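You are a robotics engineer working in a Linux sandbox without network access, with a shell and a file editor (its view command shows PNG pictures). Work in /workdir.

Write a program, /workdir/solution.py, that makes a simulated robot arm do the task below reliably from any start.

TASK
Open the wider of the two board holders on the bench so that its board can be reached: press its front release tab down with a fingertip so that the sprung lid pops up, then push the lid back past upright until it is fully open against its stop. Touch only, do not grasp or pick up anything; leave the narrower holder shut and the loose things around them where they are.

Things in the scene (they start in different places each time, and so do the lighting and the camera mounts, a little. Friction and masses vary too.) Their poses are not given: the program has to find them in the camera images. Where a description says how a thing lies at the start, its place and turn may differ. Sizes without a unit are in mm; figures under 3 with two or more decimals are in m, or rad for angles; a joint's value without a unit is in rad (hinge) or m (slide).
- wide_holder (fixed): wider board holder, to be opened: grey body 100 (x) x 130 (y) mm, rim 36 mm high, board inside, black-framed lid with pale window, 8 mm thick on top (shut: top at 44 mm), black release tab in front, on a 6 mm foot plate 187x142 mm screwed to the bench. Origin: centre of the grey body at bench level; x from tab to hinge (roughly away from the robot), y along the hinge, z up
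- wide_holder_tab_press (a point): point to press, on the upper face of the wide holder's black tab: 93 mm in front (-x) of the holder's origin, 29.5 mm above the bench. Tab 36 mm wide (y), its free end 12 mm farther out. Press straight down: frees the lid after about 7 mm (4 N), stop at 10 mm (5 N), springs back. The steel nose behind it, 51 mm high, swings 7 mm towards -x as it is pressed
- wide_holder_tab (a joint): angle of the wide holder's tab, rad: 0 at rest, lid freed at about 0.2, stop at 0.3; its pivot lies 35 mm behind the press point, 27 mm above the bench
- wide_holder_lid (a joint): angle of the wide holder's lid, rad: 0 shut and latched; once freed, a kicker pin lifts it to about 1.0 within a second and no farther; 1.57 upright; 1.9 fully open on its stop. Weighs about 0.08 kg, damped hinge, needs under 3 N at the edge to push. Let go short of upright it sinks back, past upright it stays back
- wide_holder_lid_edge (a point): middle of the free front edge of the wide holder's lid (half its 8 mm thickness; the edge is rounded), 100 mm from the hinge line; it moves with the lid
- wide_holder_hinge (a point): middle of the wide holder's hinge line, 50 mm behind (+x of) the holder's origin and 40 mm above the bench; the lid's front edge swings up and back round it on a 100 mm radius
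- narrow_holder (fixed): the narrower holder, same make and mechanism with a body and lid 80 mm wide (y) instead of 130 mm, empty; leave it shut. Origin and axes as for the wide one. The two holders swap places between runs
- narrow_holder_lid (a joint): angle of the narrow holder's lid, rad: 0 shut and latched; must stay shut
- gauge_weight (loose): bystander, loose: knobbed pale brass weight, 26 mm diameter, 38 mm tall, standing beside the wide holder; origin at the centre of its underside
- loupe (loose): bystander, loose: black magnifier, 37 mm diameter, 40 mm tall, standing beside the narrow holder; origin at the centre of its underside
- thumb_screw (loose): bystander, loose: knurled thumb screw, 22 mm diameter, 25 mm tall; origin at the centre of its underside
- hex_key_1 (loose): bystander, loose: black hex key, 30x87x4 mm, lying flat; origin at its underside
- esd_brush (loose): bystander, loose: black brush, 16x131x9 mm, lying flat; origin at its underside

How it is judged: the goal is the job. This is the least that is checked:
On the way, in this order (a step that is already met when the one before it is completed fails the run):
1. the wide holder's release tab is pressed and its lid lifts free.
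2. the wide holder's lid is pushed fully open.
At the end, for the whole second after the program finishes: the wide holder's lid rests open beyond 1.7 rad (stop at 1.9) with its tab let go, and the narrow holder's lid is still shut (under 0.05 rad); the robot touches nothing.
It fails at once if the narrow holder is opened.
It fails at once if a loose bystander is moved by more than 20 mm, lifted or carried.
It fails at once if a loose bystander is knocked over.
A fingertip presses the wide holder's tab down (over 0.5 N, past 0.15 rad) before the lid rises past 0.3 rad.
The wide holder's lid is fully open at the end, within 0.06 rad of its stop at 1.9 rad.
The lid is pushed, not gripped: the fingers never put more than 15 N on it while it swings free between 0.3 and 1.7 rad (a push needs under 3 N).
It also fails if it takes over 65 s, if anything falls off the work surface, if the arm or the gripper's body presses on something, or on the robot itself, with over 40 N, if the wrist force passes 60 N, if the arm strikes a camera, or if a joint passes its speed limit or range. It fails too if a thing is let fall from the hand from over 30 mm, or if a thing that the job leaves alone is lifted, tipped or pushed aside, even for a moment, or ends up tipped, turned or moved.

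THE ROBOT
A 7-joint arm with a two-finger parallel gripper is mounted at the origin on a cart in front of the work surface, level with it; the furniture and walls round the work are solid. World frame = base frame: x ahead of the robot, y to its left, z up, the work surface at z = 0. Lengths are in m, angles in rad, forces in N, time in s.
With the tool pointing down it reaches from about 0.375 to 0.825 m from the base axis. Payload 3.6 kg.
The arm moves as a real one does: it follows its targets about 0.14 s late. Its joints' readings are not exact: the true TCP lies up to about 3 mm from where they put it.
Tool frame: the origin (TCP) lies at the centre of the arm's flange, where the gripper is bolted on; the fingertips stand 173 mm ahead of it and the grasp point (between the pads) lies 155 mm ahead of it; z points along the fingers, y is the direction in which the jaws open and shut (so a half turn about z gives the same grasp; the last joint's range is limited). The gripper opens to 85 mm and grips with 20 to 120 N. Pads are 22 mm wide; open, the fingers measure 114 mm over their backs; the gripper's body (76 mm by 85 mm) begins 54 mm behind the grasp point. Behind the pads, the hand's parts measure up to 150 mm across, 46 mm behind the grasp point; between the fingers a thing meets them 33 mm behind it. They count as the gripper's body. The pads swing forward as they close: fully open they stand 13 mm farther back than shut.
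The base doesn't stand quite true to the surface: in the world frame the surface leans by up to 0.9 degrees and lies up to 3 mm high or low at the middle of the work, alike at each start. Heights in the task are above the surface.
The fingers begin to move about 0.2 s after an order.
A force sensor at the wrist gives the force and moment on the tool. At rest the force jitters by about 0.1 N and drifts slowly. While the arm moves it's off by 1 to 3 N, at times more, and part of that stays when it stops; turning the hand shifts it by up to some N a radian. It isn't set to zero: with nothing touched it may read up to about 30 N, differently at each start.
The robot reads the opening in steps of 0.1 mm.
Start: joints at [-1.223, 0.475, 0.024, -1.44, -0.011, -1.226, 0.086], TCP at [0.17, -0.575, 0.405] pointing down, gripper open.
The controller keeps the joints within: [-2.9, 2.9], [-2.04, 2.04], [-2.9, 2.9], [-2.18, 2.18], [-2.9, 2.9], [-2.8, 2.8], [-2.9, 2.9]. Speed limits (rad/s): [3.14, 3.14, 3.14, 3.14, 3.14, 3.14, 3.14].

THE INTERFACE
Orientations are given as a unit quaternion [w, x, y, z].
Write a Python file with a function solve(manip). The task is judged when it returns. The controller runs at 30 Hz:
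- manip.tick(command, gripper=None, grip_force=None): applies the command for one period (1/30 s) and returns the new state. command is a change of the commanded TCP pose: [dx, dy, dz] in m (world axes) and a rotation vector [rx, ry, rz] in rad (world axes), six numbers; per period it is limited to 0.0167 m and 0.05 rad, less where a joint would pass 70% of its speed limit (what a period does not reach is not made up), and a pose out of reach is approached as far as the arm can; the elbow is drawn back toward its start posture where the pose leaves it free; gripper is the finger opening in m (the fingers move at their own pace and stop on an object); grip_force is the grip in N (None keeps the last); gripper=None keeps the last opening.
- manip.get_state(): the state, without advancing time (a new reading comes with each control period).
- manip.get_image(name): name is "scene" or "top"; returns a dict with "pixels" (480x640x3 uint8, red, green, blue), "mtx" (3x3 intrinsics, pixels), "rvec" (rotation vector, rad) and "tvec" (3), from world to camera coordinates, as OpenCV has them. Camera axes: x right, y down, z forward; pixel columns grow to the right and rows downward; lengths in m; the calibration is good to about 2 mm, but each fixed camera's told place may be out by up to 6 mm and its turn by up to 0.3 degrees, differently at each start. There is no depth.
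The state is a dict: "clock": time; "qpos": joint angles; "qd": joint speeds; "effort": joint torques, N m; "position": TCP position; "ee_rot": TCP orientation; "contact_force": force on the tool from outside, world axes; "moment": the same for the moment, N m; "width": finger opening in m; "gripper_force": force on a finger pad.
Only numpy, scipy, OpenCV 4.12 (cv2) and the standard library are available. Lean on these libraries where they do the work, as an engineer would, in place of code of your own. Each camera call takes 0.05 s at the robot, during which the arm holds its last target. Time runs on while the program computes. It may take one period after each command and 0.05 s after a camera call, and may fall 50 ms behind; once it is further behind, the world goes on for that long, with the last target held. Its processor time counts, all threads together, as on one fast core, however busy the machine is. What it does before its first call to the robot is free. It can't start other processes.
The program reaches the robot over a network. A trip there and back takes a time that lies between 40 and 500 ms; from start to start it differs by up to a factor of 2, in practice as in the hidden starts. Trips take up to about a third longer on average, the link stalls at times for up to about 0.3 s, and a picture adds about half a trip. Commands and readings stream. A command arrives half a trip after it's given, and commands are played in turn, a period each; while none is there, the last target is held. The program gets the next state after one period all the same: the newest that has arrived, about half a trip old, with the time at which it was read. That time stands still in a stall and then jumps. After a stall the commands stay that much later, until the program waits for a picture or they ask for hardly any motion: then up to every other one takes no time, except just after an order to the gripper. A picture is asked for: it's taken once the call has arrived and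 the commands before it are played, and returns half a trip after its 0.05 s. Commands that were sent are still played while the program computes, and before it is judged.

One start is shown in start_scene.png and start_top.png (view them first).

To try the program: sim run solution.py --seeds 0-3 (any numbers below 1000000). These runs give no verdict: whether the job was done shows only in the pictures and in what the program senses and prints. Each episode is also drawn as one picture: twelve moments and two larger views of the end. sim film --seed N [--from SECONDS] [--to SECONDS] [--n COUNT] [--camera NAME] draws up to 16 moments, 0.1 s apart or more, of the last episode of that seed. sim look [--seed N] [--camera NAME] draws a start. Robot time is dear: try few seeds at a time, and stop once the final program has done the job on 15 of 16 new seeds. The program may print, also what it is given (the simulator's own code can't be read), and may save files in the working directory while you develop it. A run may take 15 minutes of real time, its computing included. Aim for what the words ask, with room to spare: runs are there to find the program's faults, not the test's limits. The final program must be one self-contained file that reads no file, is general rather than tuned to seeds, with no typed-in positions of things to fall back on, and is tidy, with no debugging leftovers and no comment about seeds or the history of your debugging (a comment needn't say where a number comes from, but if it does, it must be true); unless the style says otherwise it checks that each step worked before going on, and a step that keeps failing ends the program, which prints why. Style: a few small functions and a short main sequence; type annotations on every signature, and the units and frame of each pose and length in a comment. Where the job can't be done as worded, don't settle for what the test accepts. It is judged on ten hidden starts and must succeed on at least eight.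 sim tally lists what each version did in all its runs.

View /workdir/start_scene.png

View /workdir/start_top.png

```bash
cd /workdir; ls -la; sim --help; sim run --help; sim look --help; sim film --help; nproc; python3 -c "import scipy,cv2;print(scipy.__version__)"; python3 --version
```

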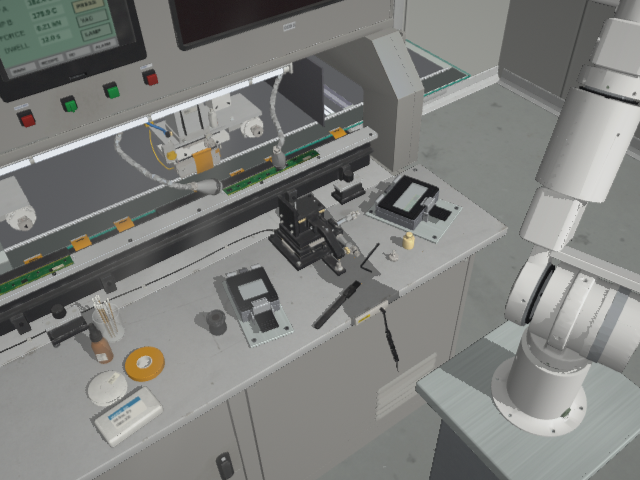

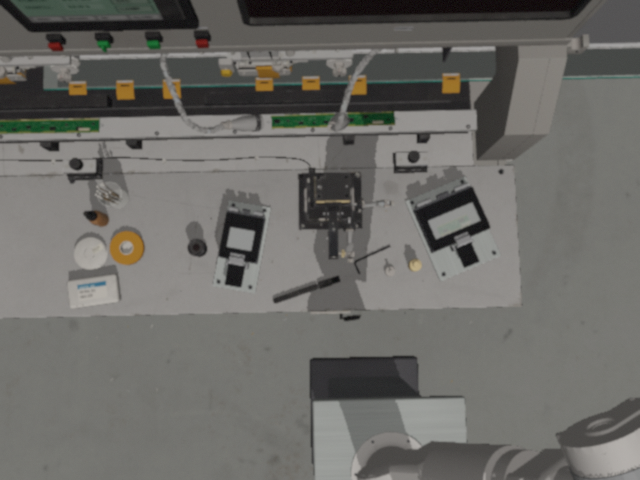

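```text
total 752
drwxr-xr-x  3 agent agent   4096 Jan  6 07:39 .
drwxr-xr-x 23 root  root    4096 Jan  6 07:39 ..
drwxr-xr-x  2 agent agent   4096 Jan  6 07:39 pics
-rw-r--r--  1 agent agent 394345 Jan  1  1970 start_scene.png
-rw-r--r--  1 agent agent 357796 Jan  1  1970 start_top.png
usage: sim [-h] {run,look,film,tally} ...

positional arguments:
  {run,look,film,tally}

options:
  -h, --help            show this help message and exit
usage: sim run [-h] [--seeds SEEDS] [--film] program

positional arguments:
  program

options:
  -h, --help     show this help message and exit
  --seeds SEEDS
  --film
usage: sim look [-h] [--seed SEED] [--camera CAMERA]

options:
  -h, --help       show this help message and exit
  --seed SEED
  --camera CAMERA
usage: sim film [-h] [--seed SEED] [--from START] [--to STOP] [--n N]
                [--camera CAMERA]

options:
  -h, --help       show this help message and exit
  --seed SEED
  --from START
  --to STOP
  --n N
  --camera CAMERA
4
1.16.1
Python 3.13.15
```

```bash
cd /workdir; mkdir -p data; cat > grab.py <<'E'
import numpy as np, pickle, glob
def solve(manip):
    s=manip.get_state(); print(s)
    d={n:manip.get_image(n) for n in("top","scene")}
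    d['top2']=manip.get_image('top')
    k=len(glob.glob('/workdir/data/g*.pkl'))
    import time
    pickle.dump(d,open(f'/workdir/data/g{time.time_ns()}.pkl','wb'))
    for n in d: print(n,{k:v for k,v in d[n].items() if k!='pixels'})
    print(manip.get_state()['clock'])
E
sim run grab.py --seeds 0-3; ls data pics; sim look --seed 5; sim tally
```

```text
seed 0: ran (2.58 s)
  peaks (forces smoothed over 0.04 s; joint_speed as a share of its limit): {'wrist_N': 0.25, 'joint_speed': 0.0}
  printed:
    {'clock': 0.0, 'qpos': array([-1.21951769,  0.47555698,  0.02648089, -1.44377048, -0.0082164 ,
           -1.22401332,  0.08609357]), 'qd': array([ 0.00524904, -0.00147166,  0.00297616, -0.00055287,  0.00104758,
            0.0017346 , -0.00036649]), 'effort': array([-5.74542998e-01, -4.85993898e+01, -2.35848708e+00,  1.35784577e+01,
           -1.21331141e+00,  7.22948932e-02,  2.16311081e-02]), 'position': array([ 0.17339728, -0.57380147,  0.40302932]), 'ee_rot': array([-2.28721834e-03,  8.02436644e-01, -5.96732743e-01,  4.84002145e-04]), 'contact_force': array([  6.08706841,  11.7998448 , -19.77115032]), 'moment': array([ 0.39820743, -0.01475665,  0.11263737]), 'gripper_force': 0.0, 'width': 0.085455}
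    top {'mtx': array([[642.37383173,   0.        , 321.01668809],
           [  0.        , 642.37383173, 234.05391126],
           [  0.        ,   0.        ,   1.        ]]), 'rvec': array([ 2.16796272, -2.16162212,  0.12986114]), 'tvec': array([0.14507485, 0.51466646, 1.31537321])}
    scene {'mtx': array([[615.49096794,   0.        , 326.62769023],
           [  0.        , 615.49096794, 238.68166814],
           [  0.        ,   0.        ,   1.        ]]), 'rvec': array([ 1.16717249, -2.3142382 ,  0.96139942]), 'tvec': array([0.37445008, 0.25425   , 1.10852296])}
    top2 {'mtx': array([[642.37383173,   0.        , 321.01668809],
           [  0.        , 642.37383173, 234.05391126],
           [  0.        ,   0.        ,   1.        ]]), 'rvec': array([ 2.16796272, -2.16162212,  0.12986114]), 'tvec': array([0.14507485, 0.51466646, 1.31537321])}
    1.1167
seed 1: ran (2.18 s)
  peaks (forces smoothed over 0.04 s; joint_speed as a share of its limit): {'wrist_N': 0.25, 'joint_speed': 0.0}
  printed:
    {'clock': 0.0, 'qpos': array([-1.21951342,  0.47556088,  0.02647495, -1.44377472, -0.00821519,
           -1.22400204,  0.08608515]), 'qd': array([ 5.41095615e-03, -1.06045679e-03,  5.08863334e-03,  4.05002369e-04,
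            1.18656329e-03,  8.94144211e-04, -4.92750161e-05]), 'effort': array([-5.71392825e-01, -4.85759495e+01, -2.34721848e+00,  1.36063607e+01,
           -1.19243111e+00,  8.12976016e-02,  2.12640964e-02]), 'position': array([ 0.17339749, -0.57380203,  0.40302562]), 'ee_rot': array([-2.28578600e-03,  8.02438735e-01, -5.96729936e-01,  4.84924513e-04]), 'contact_force': array([  1.78495773, -11.17748174,  -5.09632517]), 'moment': array([ 0.02945576, -0.01433323,  0.03183357]), 'gripper_force': 0.0, 'width': 0.085455}
    top {'mtx': array([[642.37383173,   0.        , 321.01668809],
           [  0.        , 642.37383173, 234.05391126],
           [  0.        ,   0.        ,   1.        ]]), 'rvec': array([ 2.15889913, -2.20024645,  0.10836598]), 'tvec': array([0.1381668 , 0.47863352, 1.32383603])}
    scene {'mtx': array([[615.49096794,   0.        , 326.62769023],
           [  0.        , 615.49096794, 238.68166814],
           [  0.        ,   0.        ,   1.        ]]), 'rvec': array([ 1.22294733, -2.27834774,  0.96496592]), 'tvec': array([0.41014842, 0.2800859 , 1.09874933])}
    top2 {'mtx': array([[642.37383173,   0.        , 321.01668809],
           [  0.        , 642.37383173, 234.05391126],
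           [  0.        ,   0.        ,   1.        ]]), 'rvec': array([ 2.15889913, -2.20024645,  0.10836598]), 'tvec': array([0.1381668 , 0.47863352, 1.32383603])}
    0.8
seed 2: ran (2.18 s)
  peaks (forces smoothed over 0.04 s; joint_speed as a share of its limit): {'wrist_N': 0.25, 'joint_speed': 0.0}
  printed:
    {'clock': 0.0, 'qpos': array([-1.21950768,  0.47556103,  0.02647769, -1.44377088, -0.00821983,
           -1.22399862,  0.08608799]), 'qd': array([ 0.0070465 , -0.00061868,  0.0045567 , -0.00136008,  0.00104988,
            0.00032918, -0.00039154]), 'effort': array([-5.74965869e-01, -4.85974650e+01, -2.38225183e+00,  1.35782020e+01,
           -1.20688969e+00,  7.38857514e-02, -3.72325699e-03]), 'position': array([ 0.17340207, -0.57380263,  0.40302708]), 'ee_rot': array([-2.28258310e-03,  8.02440790e-01, -5.96727183e-01,  4.87137017e-04]), 'contact_force': array([ -0.45421587,  -4.31822908, -16.9479976 ]), 'moment': array([ 0.08357096, -0.25657073,  0.0623417 ]), 'gripper_force': 0.0, 'width': 0.085455}
    top {'mtx': array([[642.37383173,   0.        , 321.01668809],
           [  0.        , 642.37383173, 234.05391126],
           [  0.        ,   0.        ,   1.        ]]), 'rvec': array([ 2.13153091, -2.1951985 ,  0.11965295]), 'tvec': array([0.14888898, 0.49437063, 1.34205905])}
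    scene {'mtx': array([[615.49096794,   0.        , 326.62769023],
           [  0.        , 615.49096794, 238.68166814],
           [  0.        ,   0.        ,   1.        ]]), 'rvec': array([ 1.21924319, -2.29070999,  0.96676224]), 'tvec': array([0.37315171, 0.27273151, 1.11313595])}
    top2 {'mtx': array([[642.37383173,   0.        , 321.01668809],
           [  0.        , 642.37383173, 234.05391126],
           [  0.        ,   0.        ,   1.        ]]), 'rvec': array([ 2.13153091, -2.1951985 ,  0.11965295]), 'tvec': array([0.14888898, 0.49437063, 1.34205905])}
    0.7667
seed 3: ran (2.27 s)
  peaks (forces smoothed over 0.04 s; joint_speed as a share of its limit): {'wrist_N': 0.25, 'joint_speed': 0.0}
  printed:
    {'clock': 0.0, 'qpos': array([-1.21951182,  0.47556026,  0.02647343, -1.44377136, -0.00820946,
           -1.22400429,  0.08608933]), 'qd': array([ 0.00646854, -0.00040016,  0.00367465, -0.00110228,  0.00051344,
           -0.00062002, -0.00053593]), 'effort': array([-5.51167879e-01, -4.85874552e+01, -2.37001392e+00,  1.35567951e+01,
           -1.20749910e+00,  8.74910761e-02,  2.61561823e-02]), 'position': array([ 0.17339856, -0.57380196,  0.40302702]), 'ee_rot': array([-2.28732473e-03,  8.02436968e-01, -5.96732305e-01,  4.86877320e-04]), 'contact_force': array([ 5.54780717, -0.05866992,  0.44707061]), 'moment': array([-0.00582929, -0.07323943,  0.04252837]), 'gripper_force': 0.0, 'width': 0.085455}
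    top {'mtx': array([[642.37383173,   0.        , 321.01668809],
           [  0.        , 642.37383173, 234.05391126],
           [  0.        ,   0.        ,   1.        ]]), 'rvec': array([ 2.15790248, -2.18498175,  0.10649012]), 'tvec': array([0.13963211, 0.49304168, 1.34247762])}
    scene {'mtx': array([[615.49096794,   0.        , 326.62769023],
           [  0.        , 615.49096794, 238.68166814],
           [  0.        ,   0.        ,   1.        ]]), 'rvec': array([ 1.25841163, -2.27231348,  0.97484161]), 'tvec': array([0.38579523, 0.29092976, 1.11233922])}
    top2 {'mtx': array([[642.37383173,   0.        , 321.01668809],
           [  0.        , 642.37383173, 234.05391126],
           [  0.        ,   0.        ,   1.        ]]), 'rvec': array([ 2.15790248, -2.18498175,  0.10649012]), 'tvec': array([0.13963211, 0.49304168, 1.34247762])}
    0.8833
4 run
data:
g1799221246158288853.pkl
g1799221246175956485.pkl
g1799221246329743715.pkl
g1799221246515728638.pkl

pics:
picture: /workdir/pics/look_1.png
version 1, grab.py: 4 runs, on seeds 0-3; peak wrist force 0 N, highest fall 0 mm, largest shift of a thing to be left alone 0 mm
The program as it stands hasn't run.
```

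```bash
cd /workdir; sim run grab.py --seeds 4-11 >/dev/null; cat > v.py <<'E'
import numpy as np,cv2,pickle,glob
fs=sorted(glob.glob('data/g*.pkl'))
def rect(c,z=0.04,x=(0.3,0.8),y=(-0.4,0.55),r=0.001):
    X,Y=np.meshgrid(np.arange(x[1],x[0],-r),np.arange(y[1],y[0],-r),indexing='ij')
    P=np.stack([X,Y,X*0+z],-1).reshape(-1,3)
    R=cv2.Rodrigues(c['rvec'])[0];q=(P@R.T+c['tvec'])@c['mtx'].T;q=(q[:,:2]/q[:,2:]).reshape(*X.shape,2).astype('f4')
    return cv2.remap(c['pixels'],q,None,cv2.INTER_CUBIC)[...,::-1]
if __name__=='__main__':
  D=[pickle.load(open(f,'rb')) for f in fs]
  ims=[rect(d['top'],r=0.0015) for d in D]
  cv2.imwrite('a.png',np.vstack([np.hstack(ims[i:i+3]) for i in range(0,12,3)]))
  d=D[0]
  for n in('top','scene'):
    R=cv2.Rodrigues(d[n]['rvec'])[0];print(-R.T@d[n]['tvec'])
  cv2.imwrite('b.png',cv2.resize(cv2.imread('start_scene.png')[150:370,180:490],None,fx=5,fy=5,interpolation=cv2.INTER_CUBIC))
  cv2.imwrite('c.png',cv2.resize(cv2.imread('start_top.png')[140:320,180:530],None,fx=5,fy=5,interpolation=cv2.INTER_CUBIC))
E
python3 v.py
```

View /workdir/a.png

View /workdir/b.png

View /workdir/c.png

View /workdir/pics/look_1.png

```text
[0.34618551 0.1352109  1.38908831]
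[-0.30041115  0.64604959  0.97214679]
```

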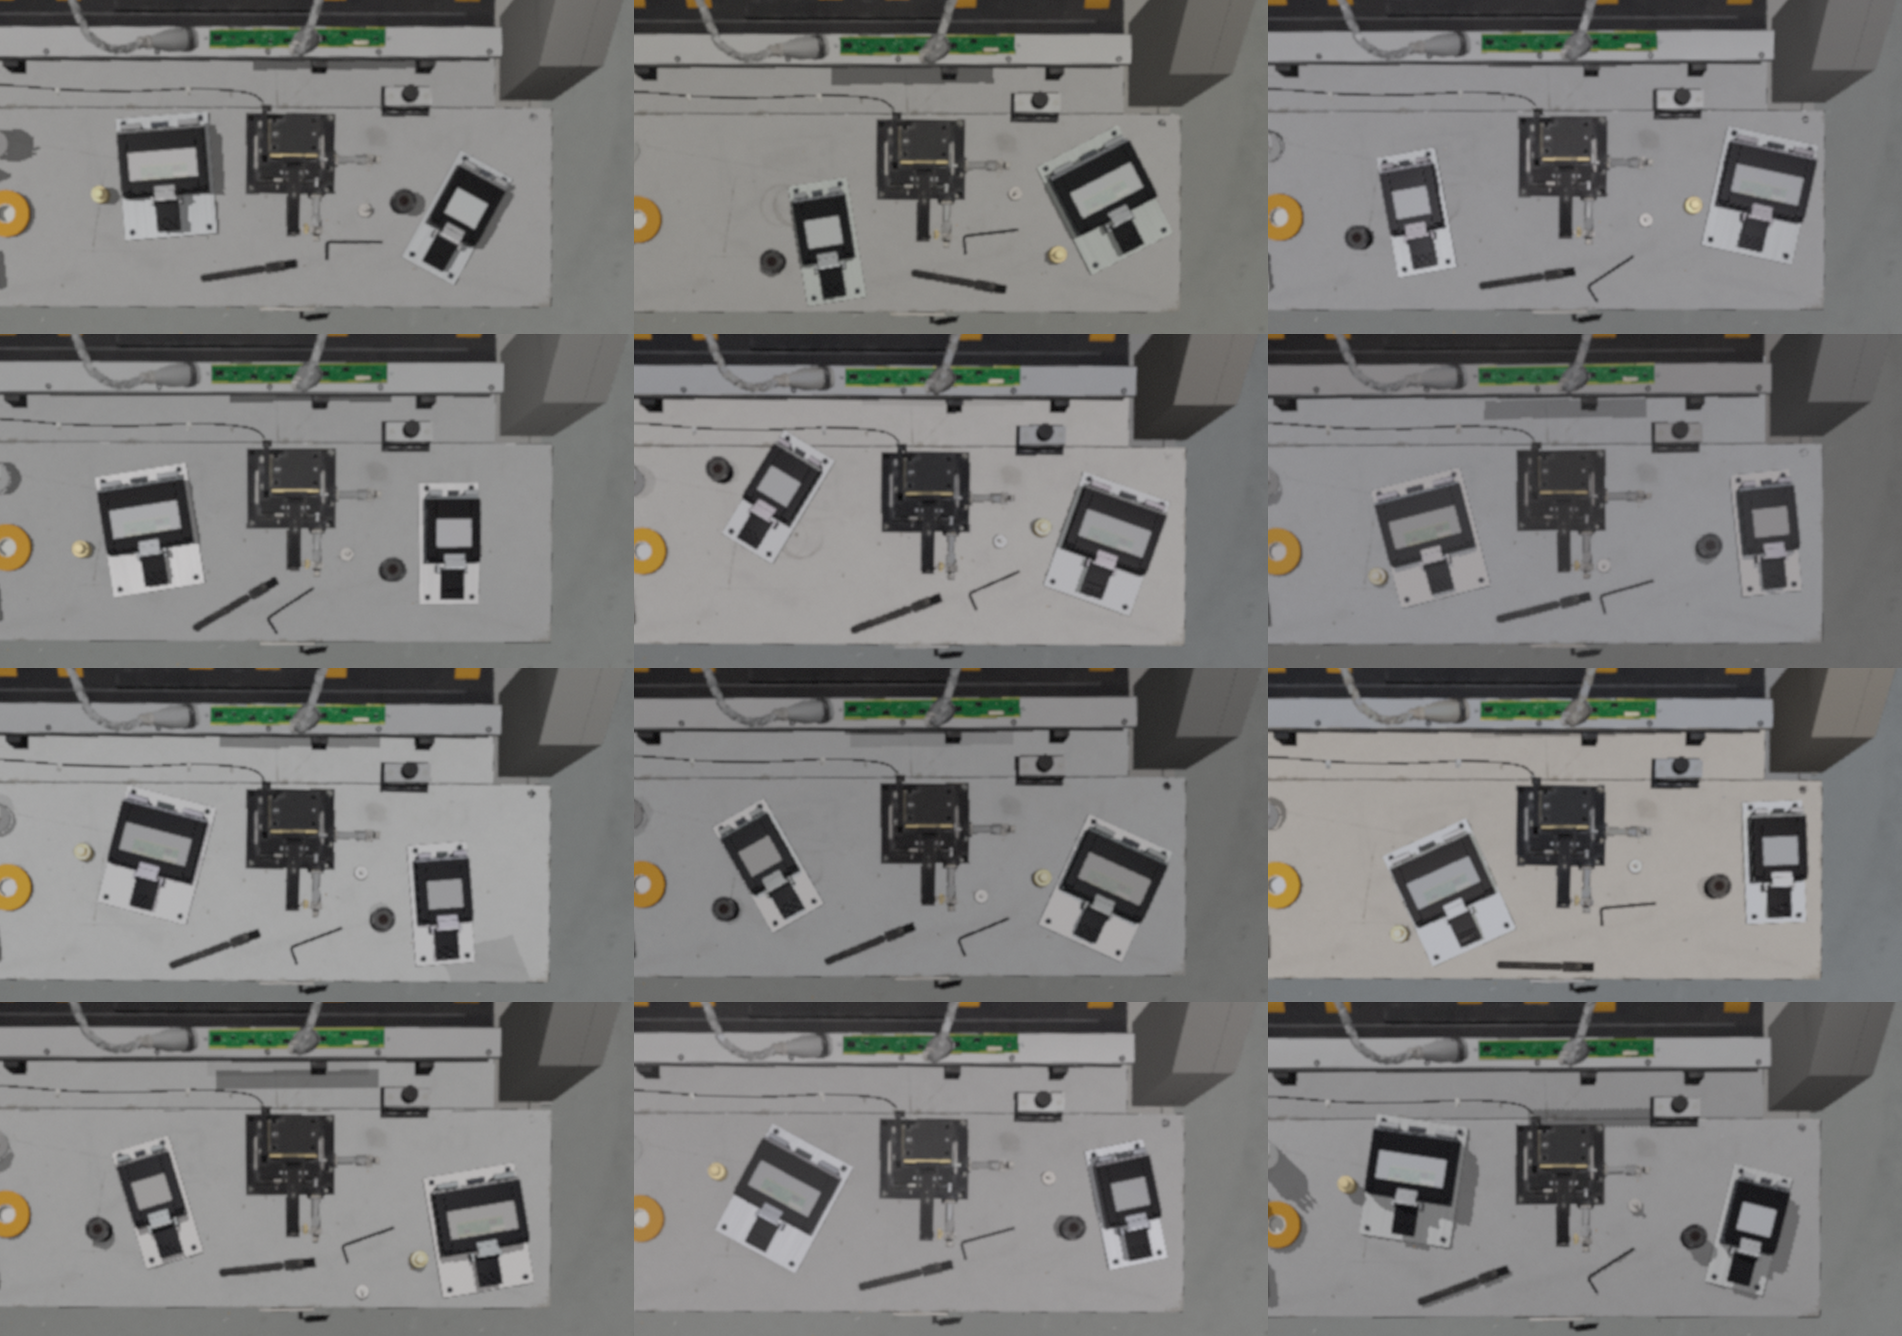

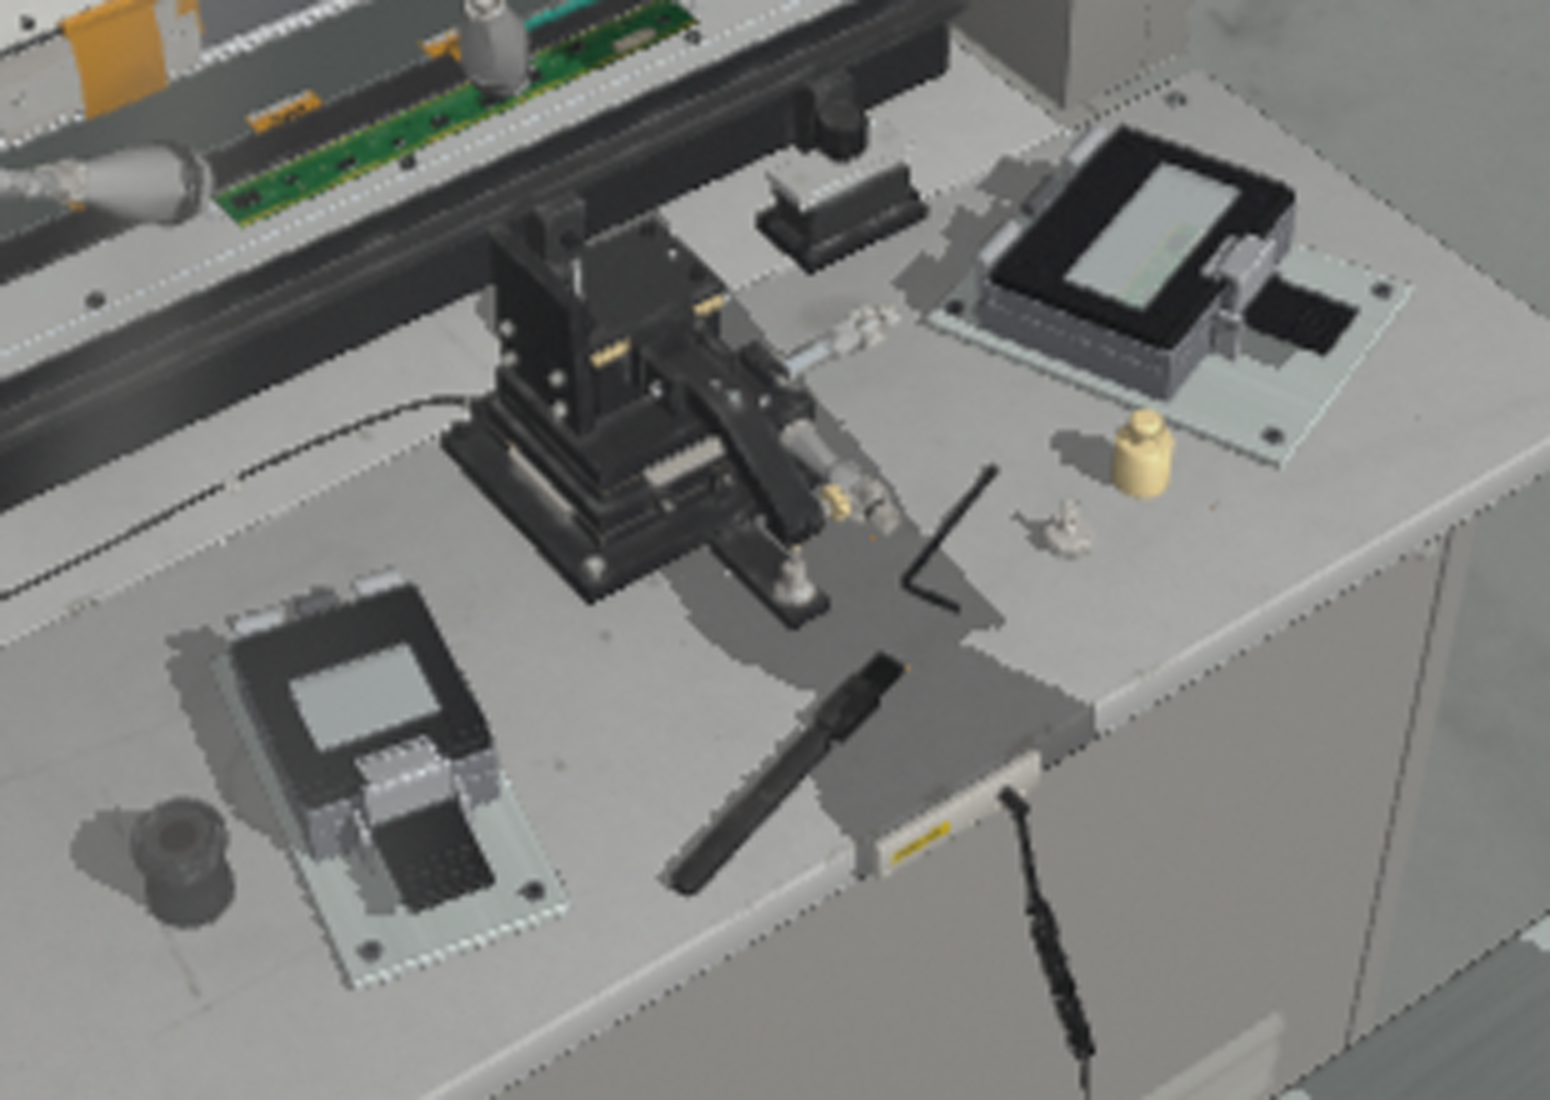

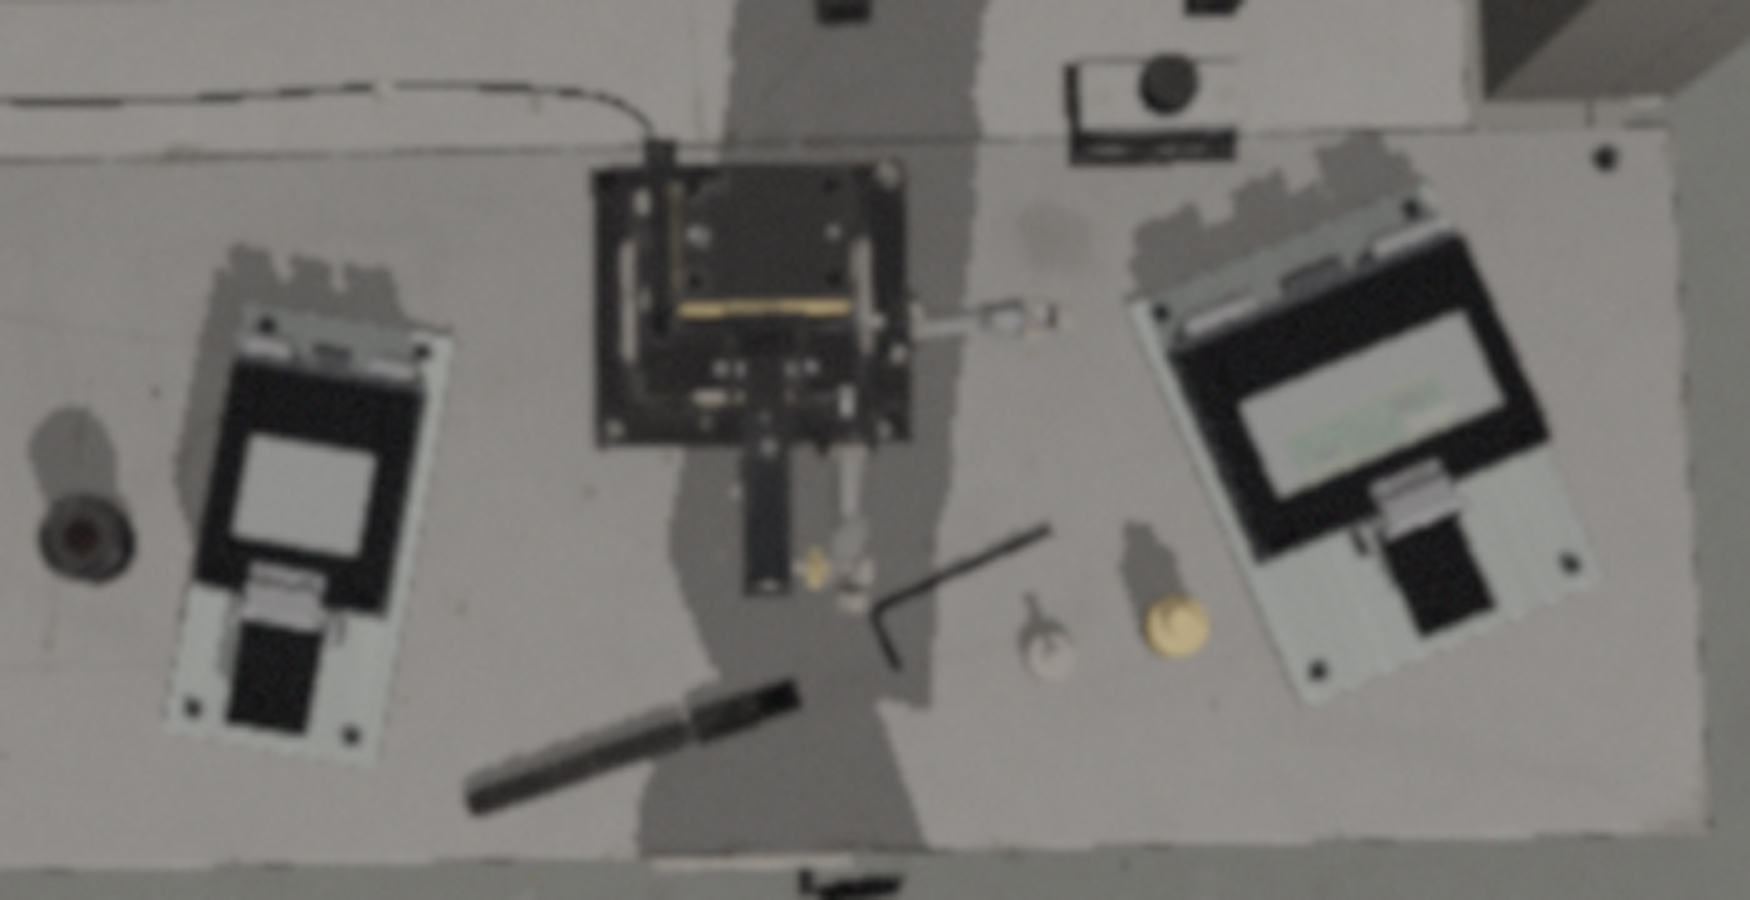

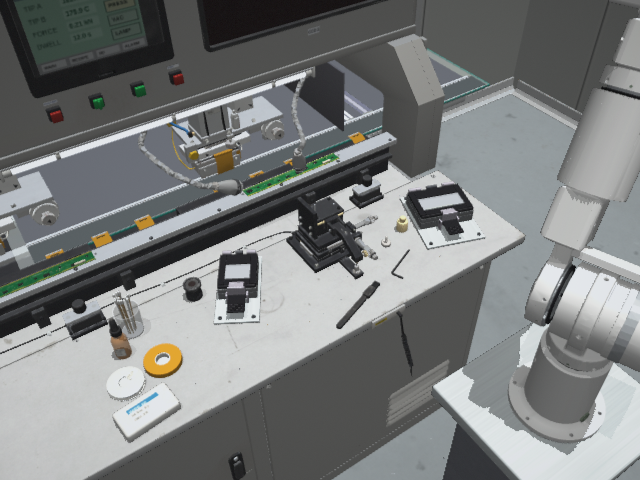

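```bash
cd /workdir; cat > m.py <<'E'
import numpy as np,cv2,pickle,glob
from scipy.optimize import minimize
from scipy.ndimage import map_coordinates
from v import *
D=[pickle.load(open(f,'rb')) for f in fs]
def proj(c,P):
    R=cv2.Rodrigues(c['rvec'])[0];q=(P@R.T+c['tvec'])@c['mtx'].T;return q[...,:2]/q[...,2:]
def W(p,P):
    c,s=np.cos(p[2]),np.sin(p[2]);return P@np.array([[c,s,0],[-s,c,0],[0,0,1]])+[p[0],p[1],0]
def tmpl(yaw,w):
    X,Y=np.meshgrid(np.arange(60,-61,-1)*.002,np.arange(60,-61,-1)*.002,indexing='ij')
    x=X*np.cos(yaw)+Y*np.sin(yaw);y=-X*np.sin(yaw)+Y*np.cos(yaw)
    t=((abs(x)<.05)&(abs(y)<w/2)&~((abs(x+.005)<.023)&(abs(y)<w/2-.014))&~((x<-.042)&(abs(y)<.018)))|((x>-.105)&(x<-.065)&(abs(y)<.018))
    m=(x>-.115)&(x<.06)&(abs(y)<w/2+.008)
    return (1-t).astype('f4'),m.astype('f4')
acc={}
for d in D:
    g=cv2.cvtColor(np.ascontiguousarray(rect(d['top'],.044,(0.25,.85),(-.5,.6),.002)),cv2.COLOR_BGR2GRAY).astype('f4')
    for w in(.13,.08):
      b=[]
      for yaw in np.radians(np.arange(-45,46,1.5)):
        t,m=tmpl(yaw,w);r=cv2.matchTemplate(g,t,cv2.TM_CCOEFF_NORMED,mask=m);_,s,_,(u,v)=cv2.minMaxLoc(r)
        b.append((s,.85-(v+60)*.002,.6-(u+60)*.002,yaw))
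      b=max(b);print(w,np.round(b,3),end=' ')
      for z in(.044,.0295):
        X,Y=np.meshgrid(np.arange(.09,-.13,-.00025),np.arange(.09,-.09,-.00025),indexing='ij')
        q=proj(d['top'],W(b[1:],np.stack([X,Y,X*0+z],-1))).astype('f4')
        acc.setdefault((w,z),[]).append(cv2.remap(d['top']['pixels'],q,None,cv2.INTER_CUBIC)[...,::-1].astype('f4'))
    print()
cv2.imwrite('a.png',np.hstack([np.mean(acc[.13,z],0) for z in (.044,.0295)])*1.3)
a=np.mean(acc[.13,.044],0).mean(-1);t=np.mean(acc[.13,.0295],0).mean(-1)
def edges(p,o):
    e=np.abs(np.gradient(cv2.GaussianBlur(p,(1,9),2).ravel()));from scipy.signal import find_peaks
    return np.round(o-find_peaks(e,height=1.2)[0]*.25,1)
print('x',edges(a[:,200:240].mean(1),90),edges(a[:,340:380].mean(1),90),'y',edges(a[340:420].mean(0),90),'nose y',edges(a[535:545].mean(0),90),'tab',edges(t[:,340:380].mean(1),90),edges(t[700:750].mean(0),90))
d=D[0]
cv2.imwrite('b.png',np.vstack([cv2.resize(d[n]['pixels'][:260,:,::-1],None,fx=3,fy=3,interpolation=cv2.INTER_CUBIC) for n in('scene','top')]))
E
python3 m.py
```

View /workdir/a.png

View /workdir/b.png

```text
0.13 [0.835 0.558 0.306 0.105] 0.08 [ 0.838  0.492 -0.15  -0.524] 
0.13 [ 0.842  0.52  -0.152  0.471] 0.08 [0.874 0.458 0.268 0.183] 
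0.13 [ 0.848  0.528 -0.196 -0.236] 0.08 [0.829 0.502 0.334 0.183] 
0.13 [0.856 0.528 0.332 0.157] 0.08 [ 0.842  0.508 -0.128 -0.026] 
0.13 [ 0.844  0.506 -0.17  -0.34 ] 0.08 [ 0.84   0.576  0.328 -0.524] 
0.13 [0.856 0.514 0.316 0.262] 0.08 [ 0.798  0.524 -0.2    0.079] 
0.13 [ 0.868  0.54   0.314 -0.262] 0.08 [ 0.848  0.468 -0.114  0.052] 
0.13 [ 0.838  0.488 -0.17  -0.445] 0.08 [0.849 0.522 0.362 0.524] 
0.13 [0.866 0.482 0.288 0.419] 0.08 [ 0.806  0.532 -0.214  0.026] 
0.13 [ 0.837  0.478 -0.17   0.157] 0.08 [0.839 0.52  0.324 0.314] 
0.13 [ 0.86   0.526  0.32  -0.497] 0.08 [ 0.787  0.518 -0.19   0.183] 
0.13 [ 0.854  0.554  0.334 -0.131] 0.08 [ 0.825  0.48  -0.182 -0.262] 
x [  69.    60.    52.    45.2   16.8  -26.8  -51.  -111.2] [  69.2   58.2   51.2   45.2   16.8  -26.8  -35.5  -59.  -104.2] y [ 66.2  51.5 -51.5 -66.2] nose y [ 64.8  16.  -15.  -65.5] tab [  71.8   61.    53.8   48.    19.5  -24.8  -33.5  -57.  -103.5 -111.2] [ 70.   17.8 -18.2 -69.8]
[ WARN:0@21.116] global loadsave.cpp:1063 imwrite_ Unsupported depth image for selected encoder is fallbacked to CV_8U.
```

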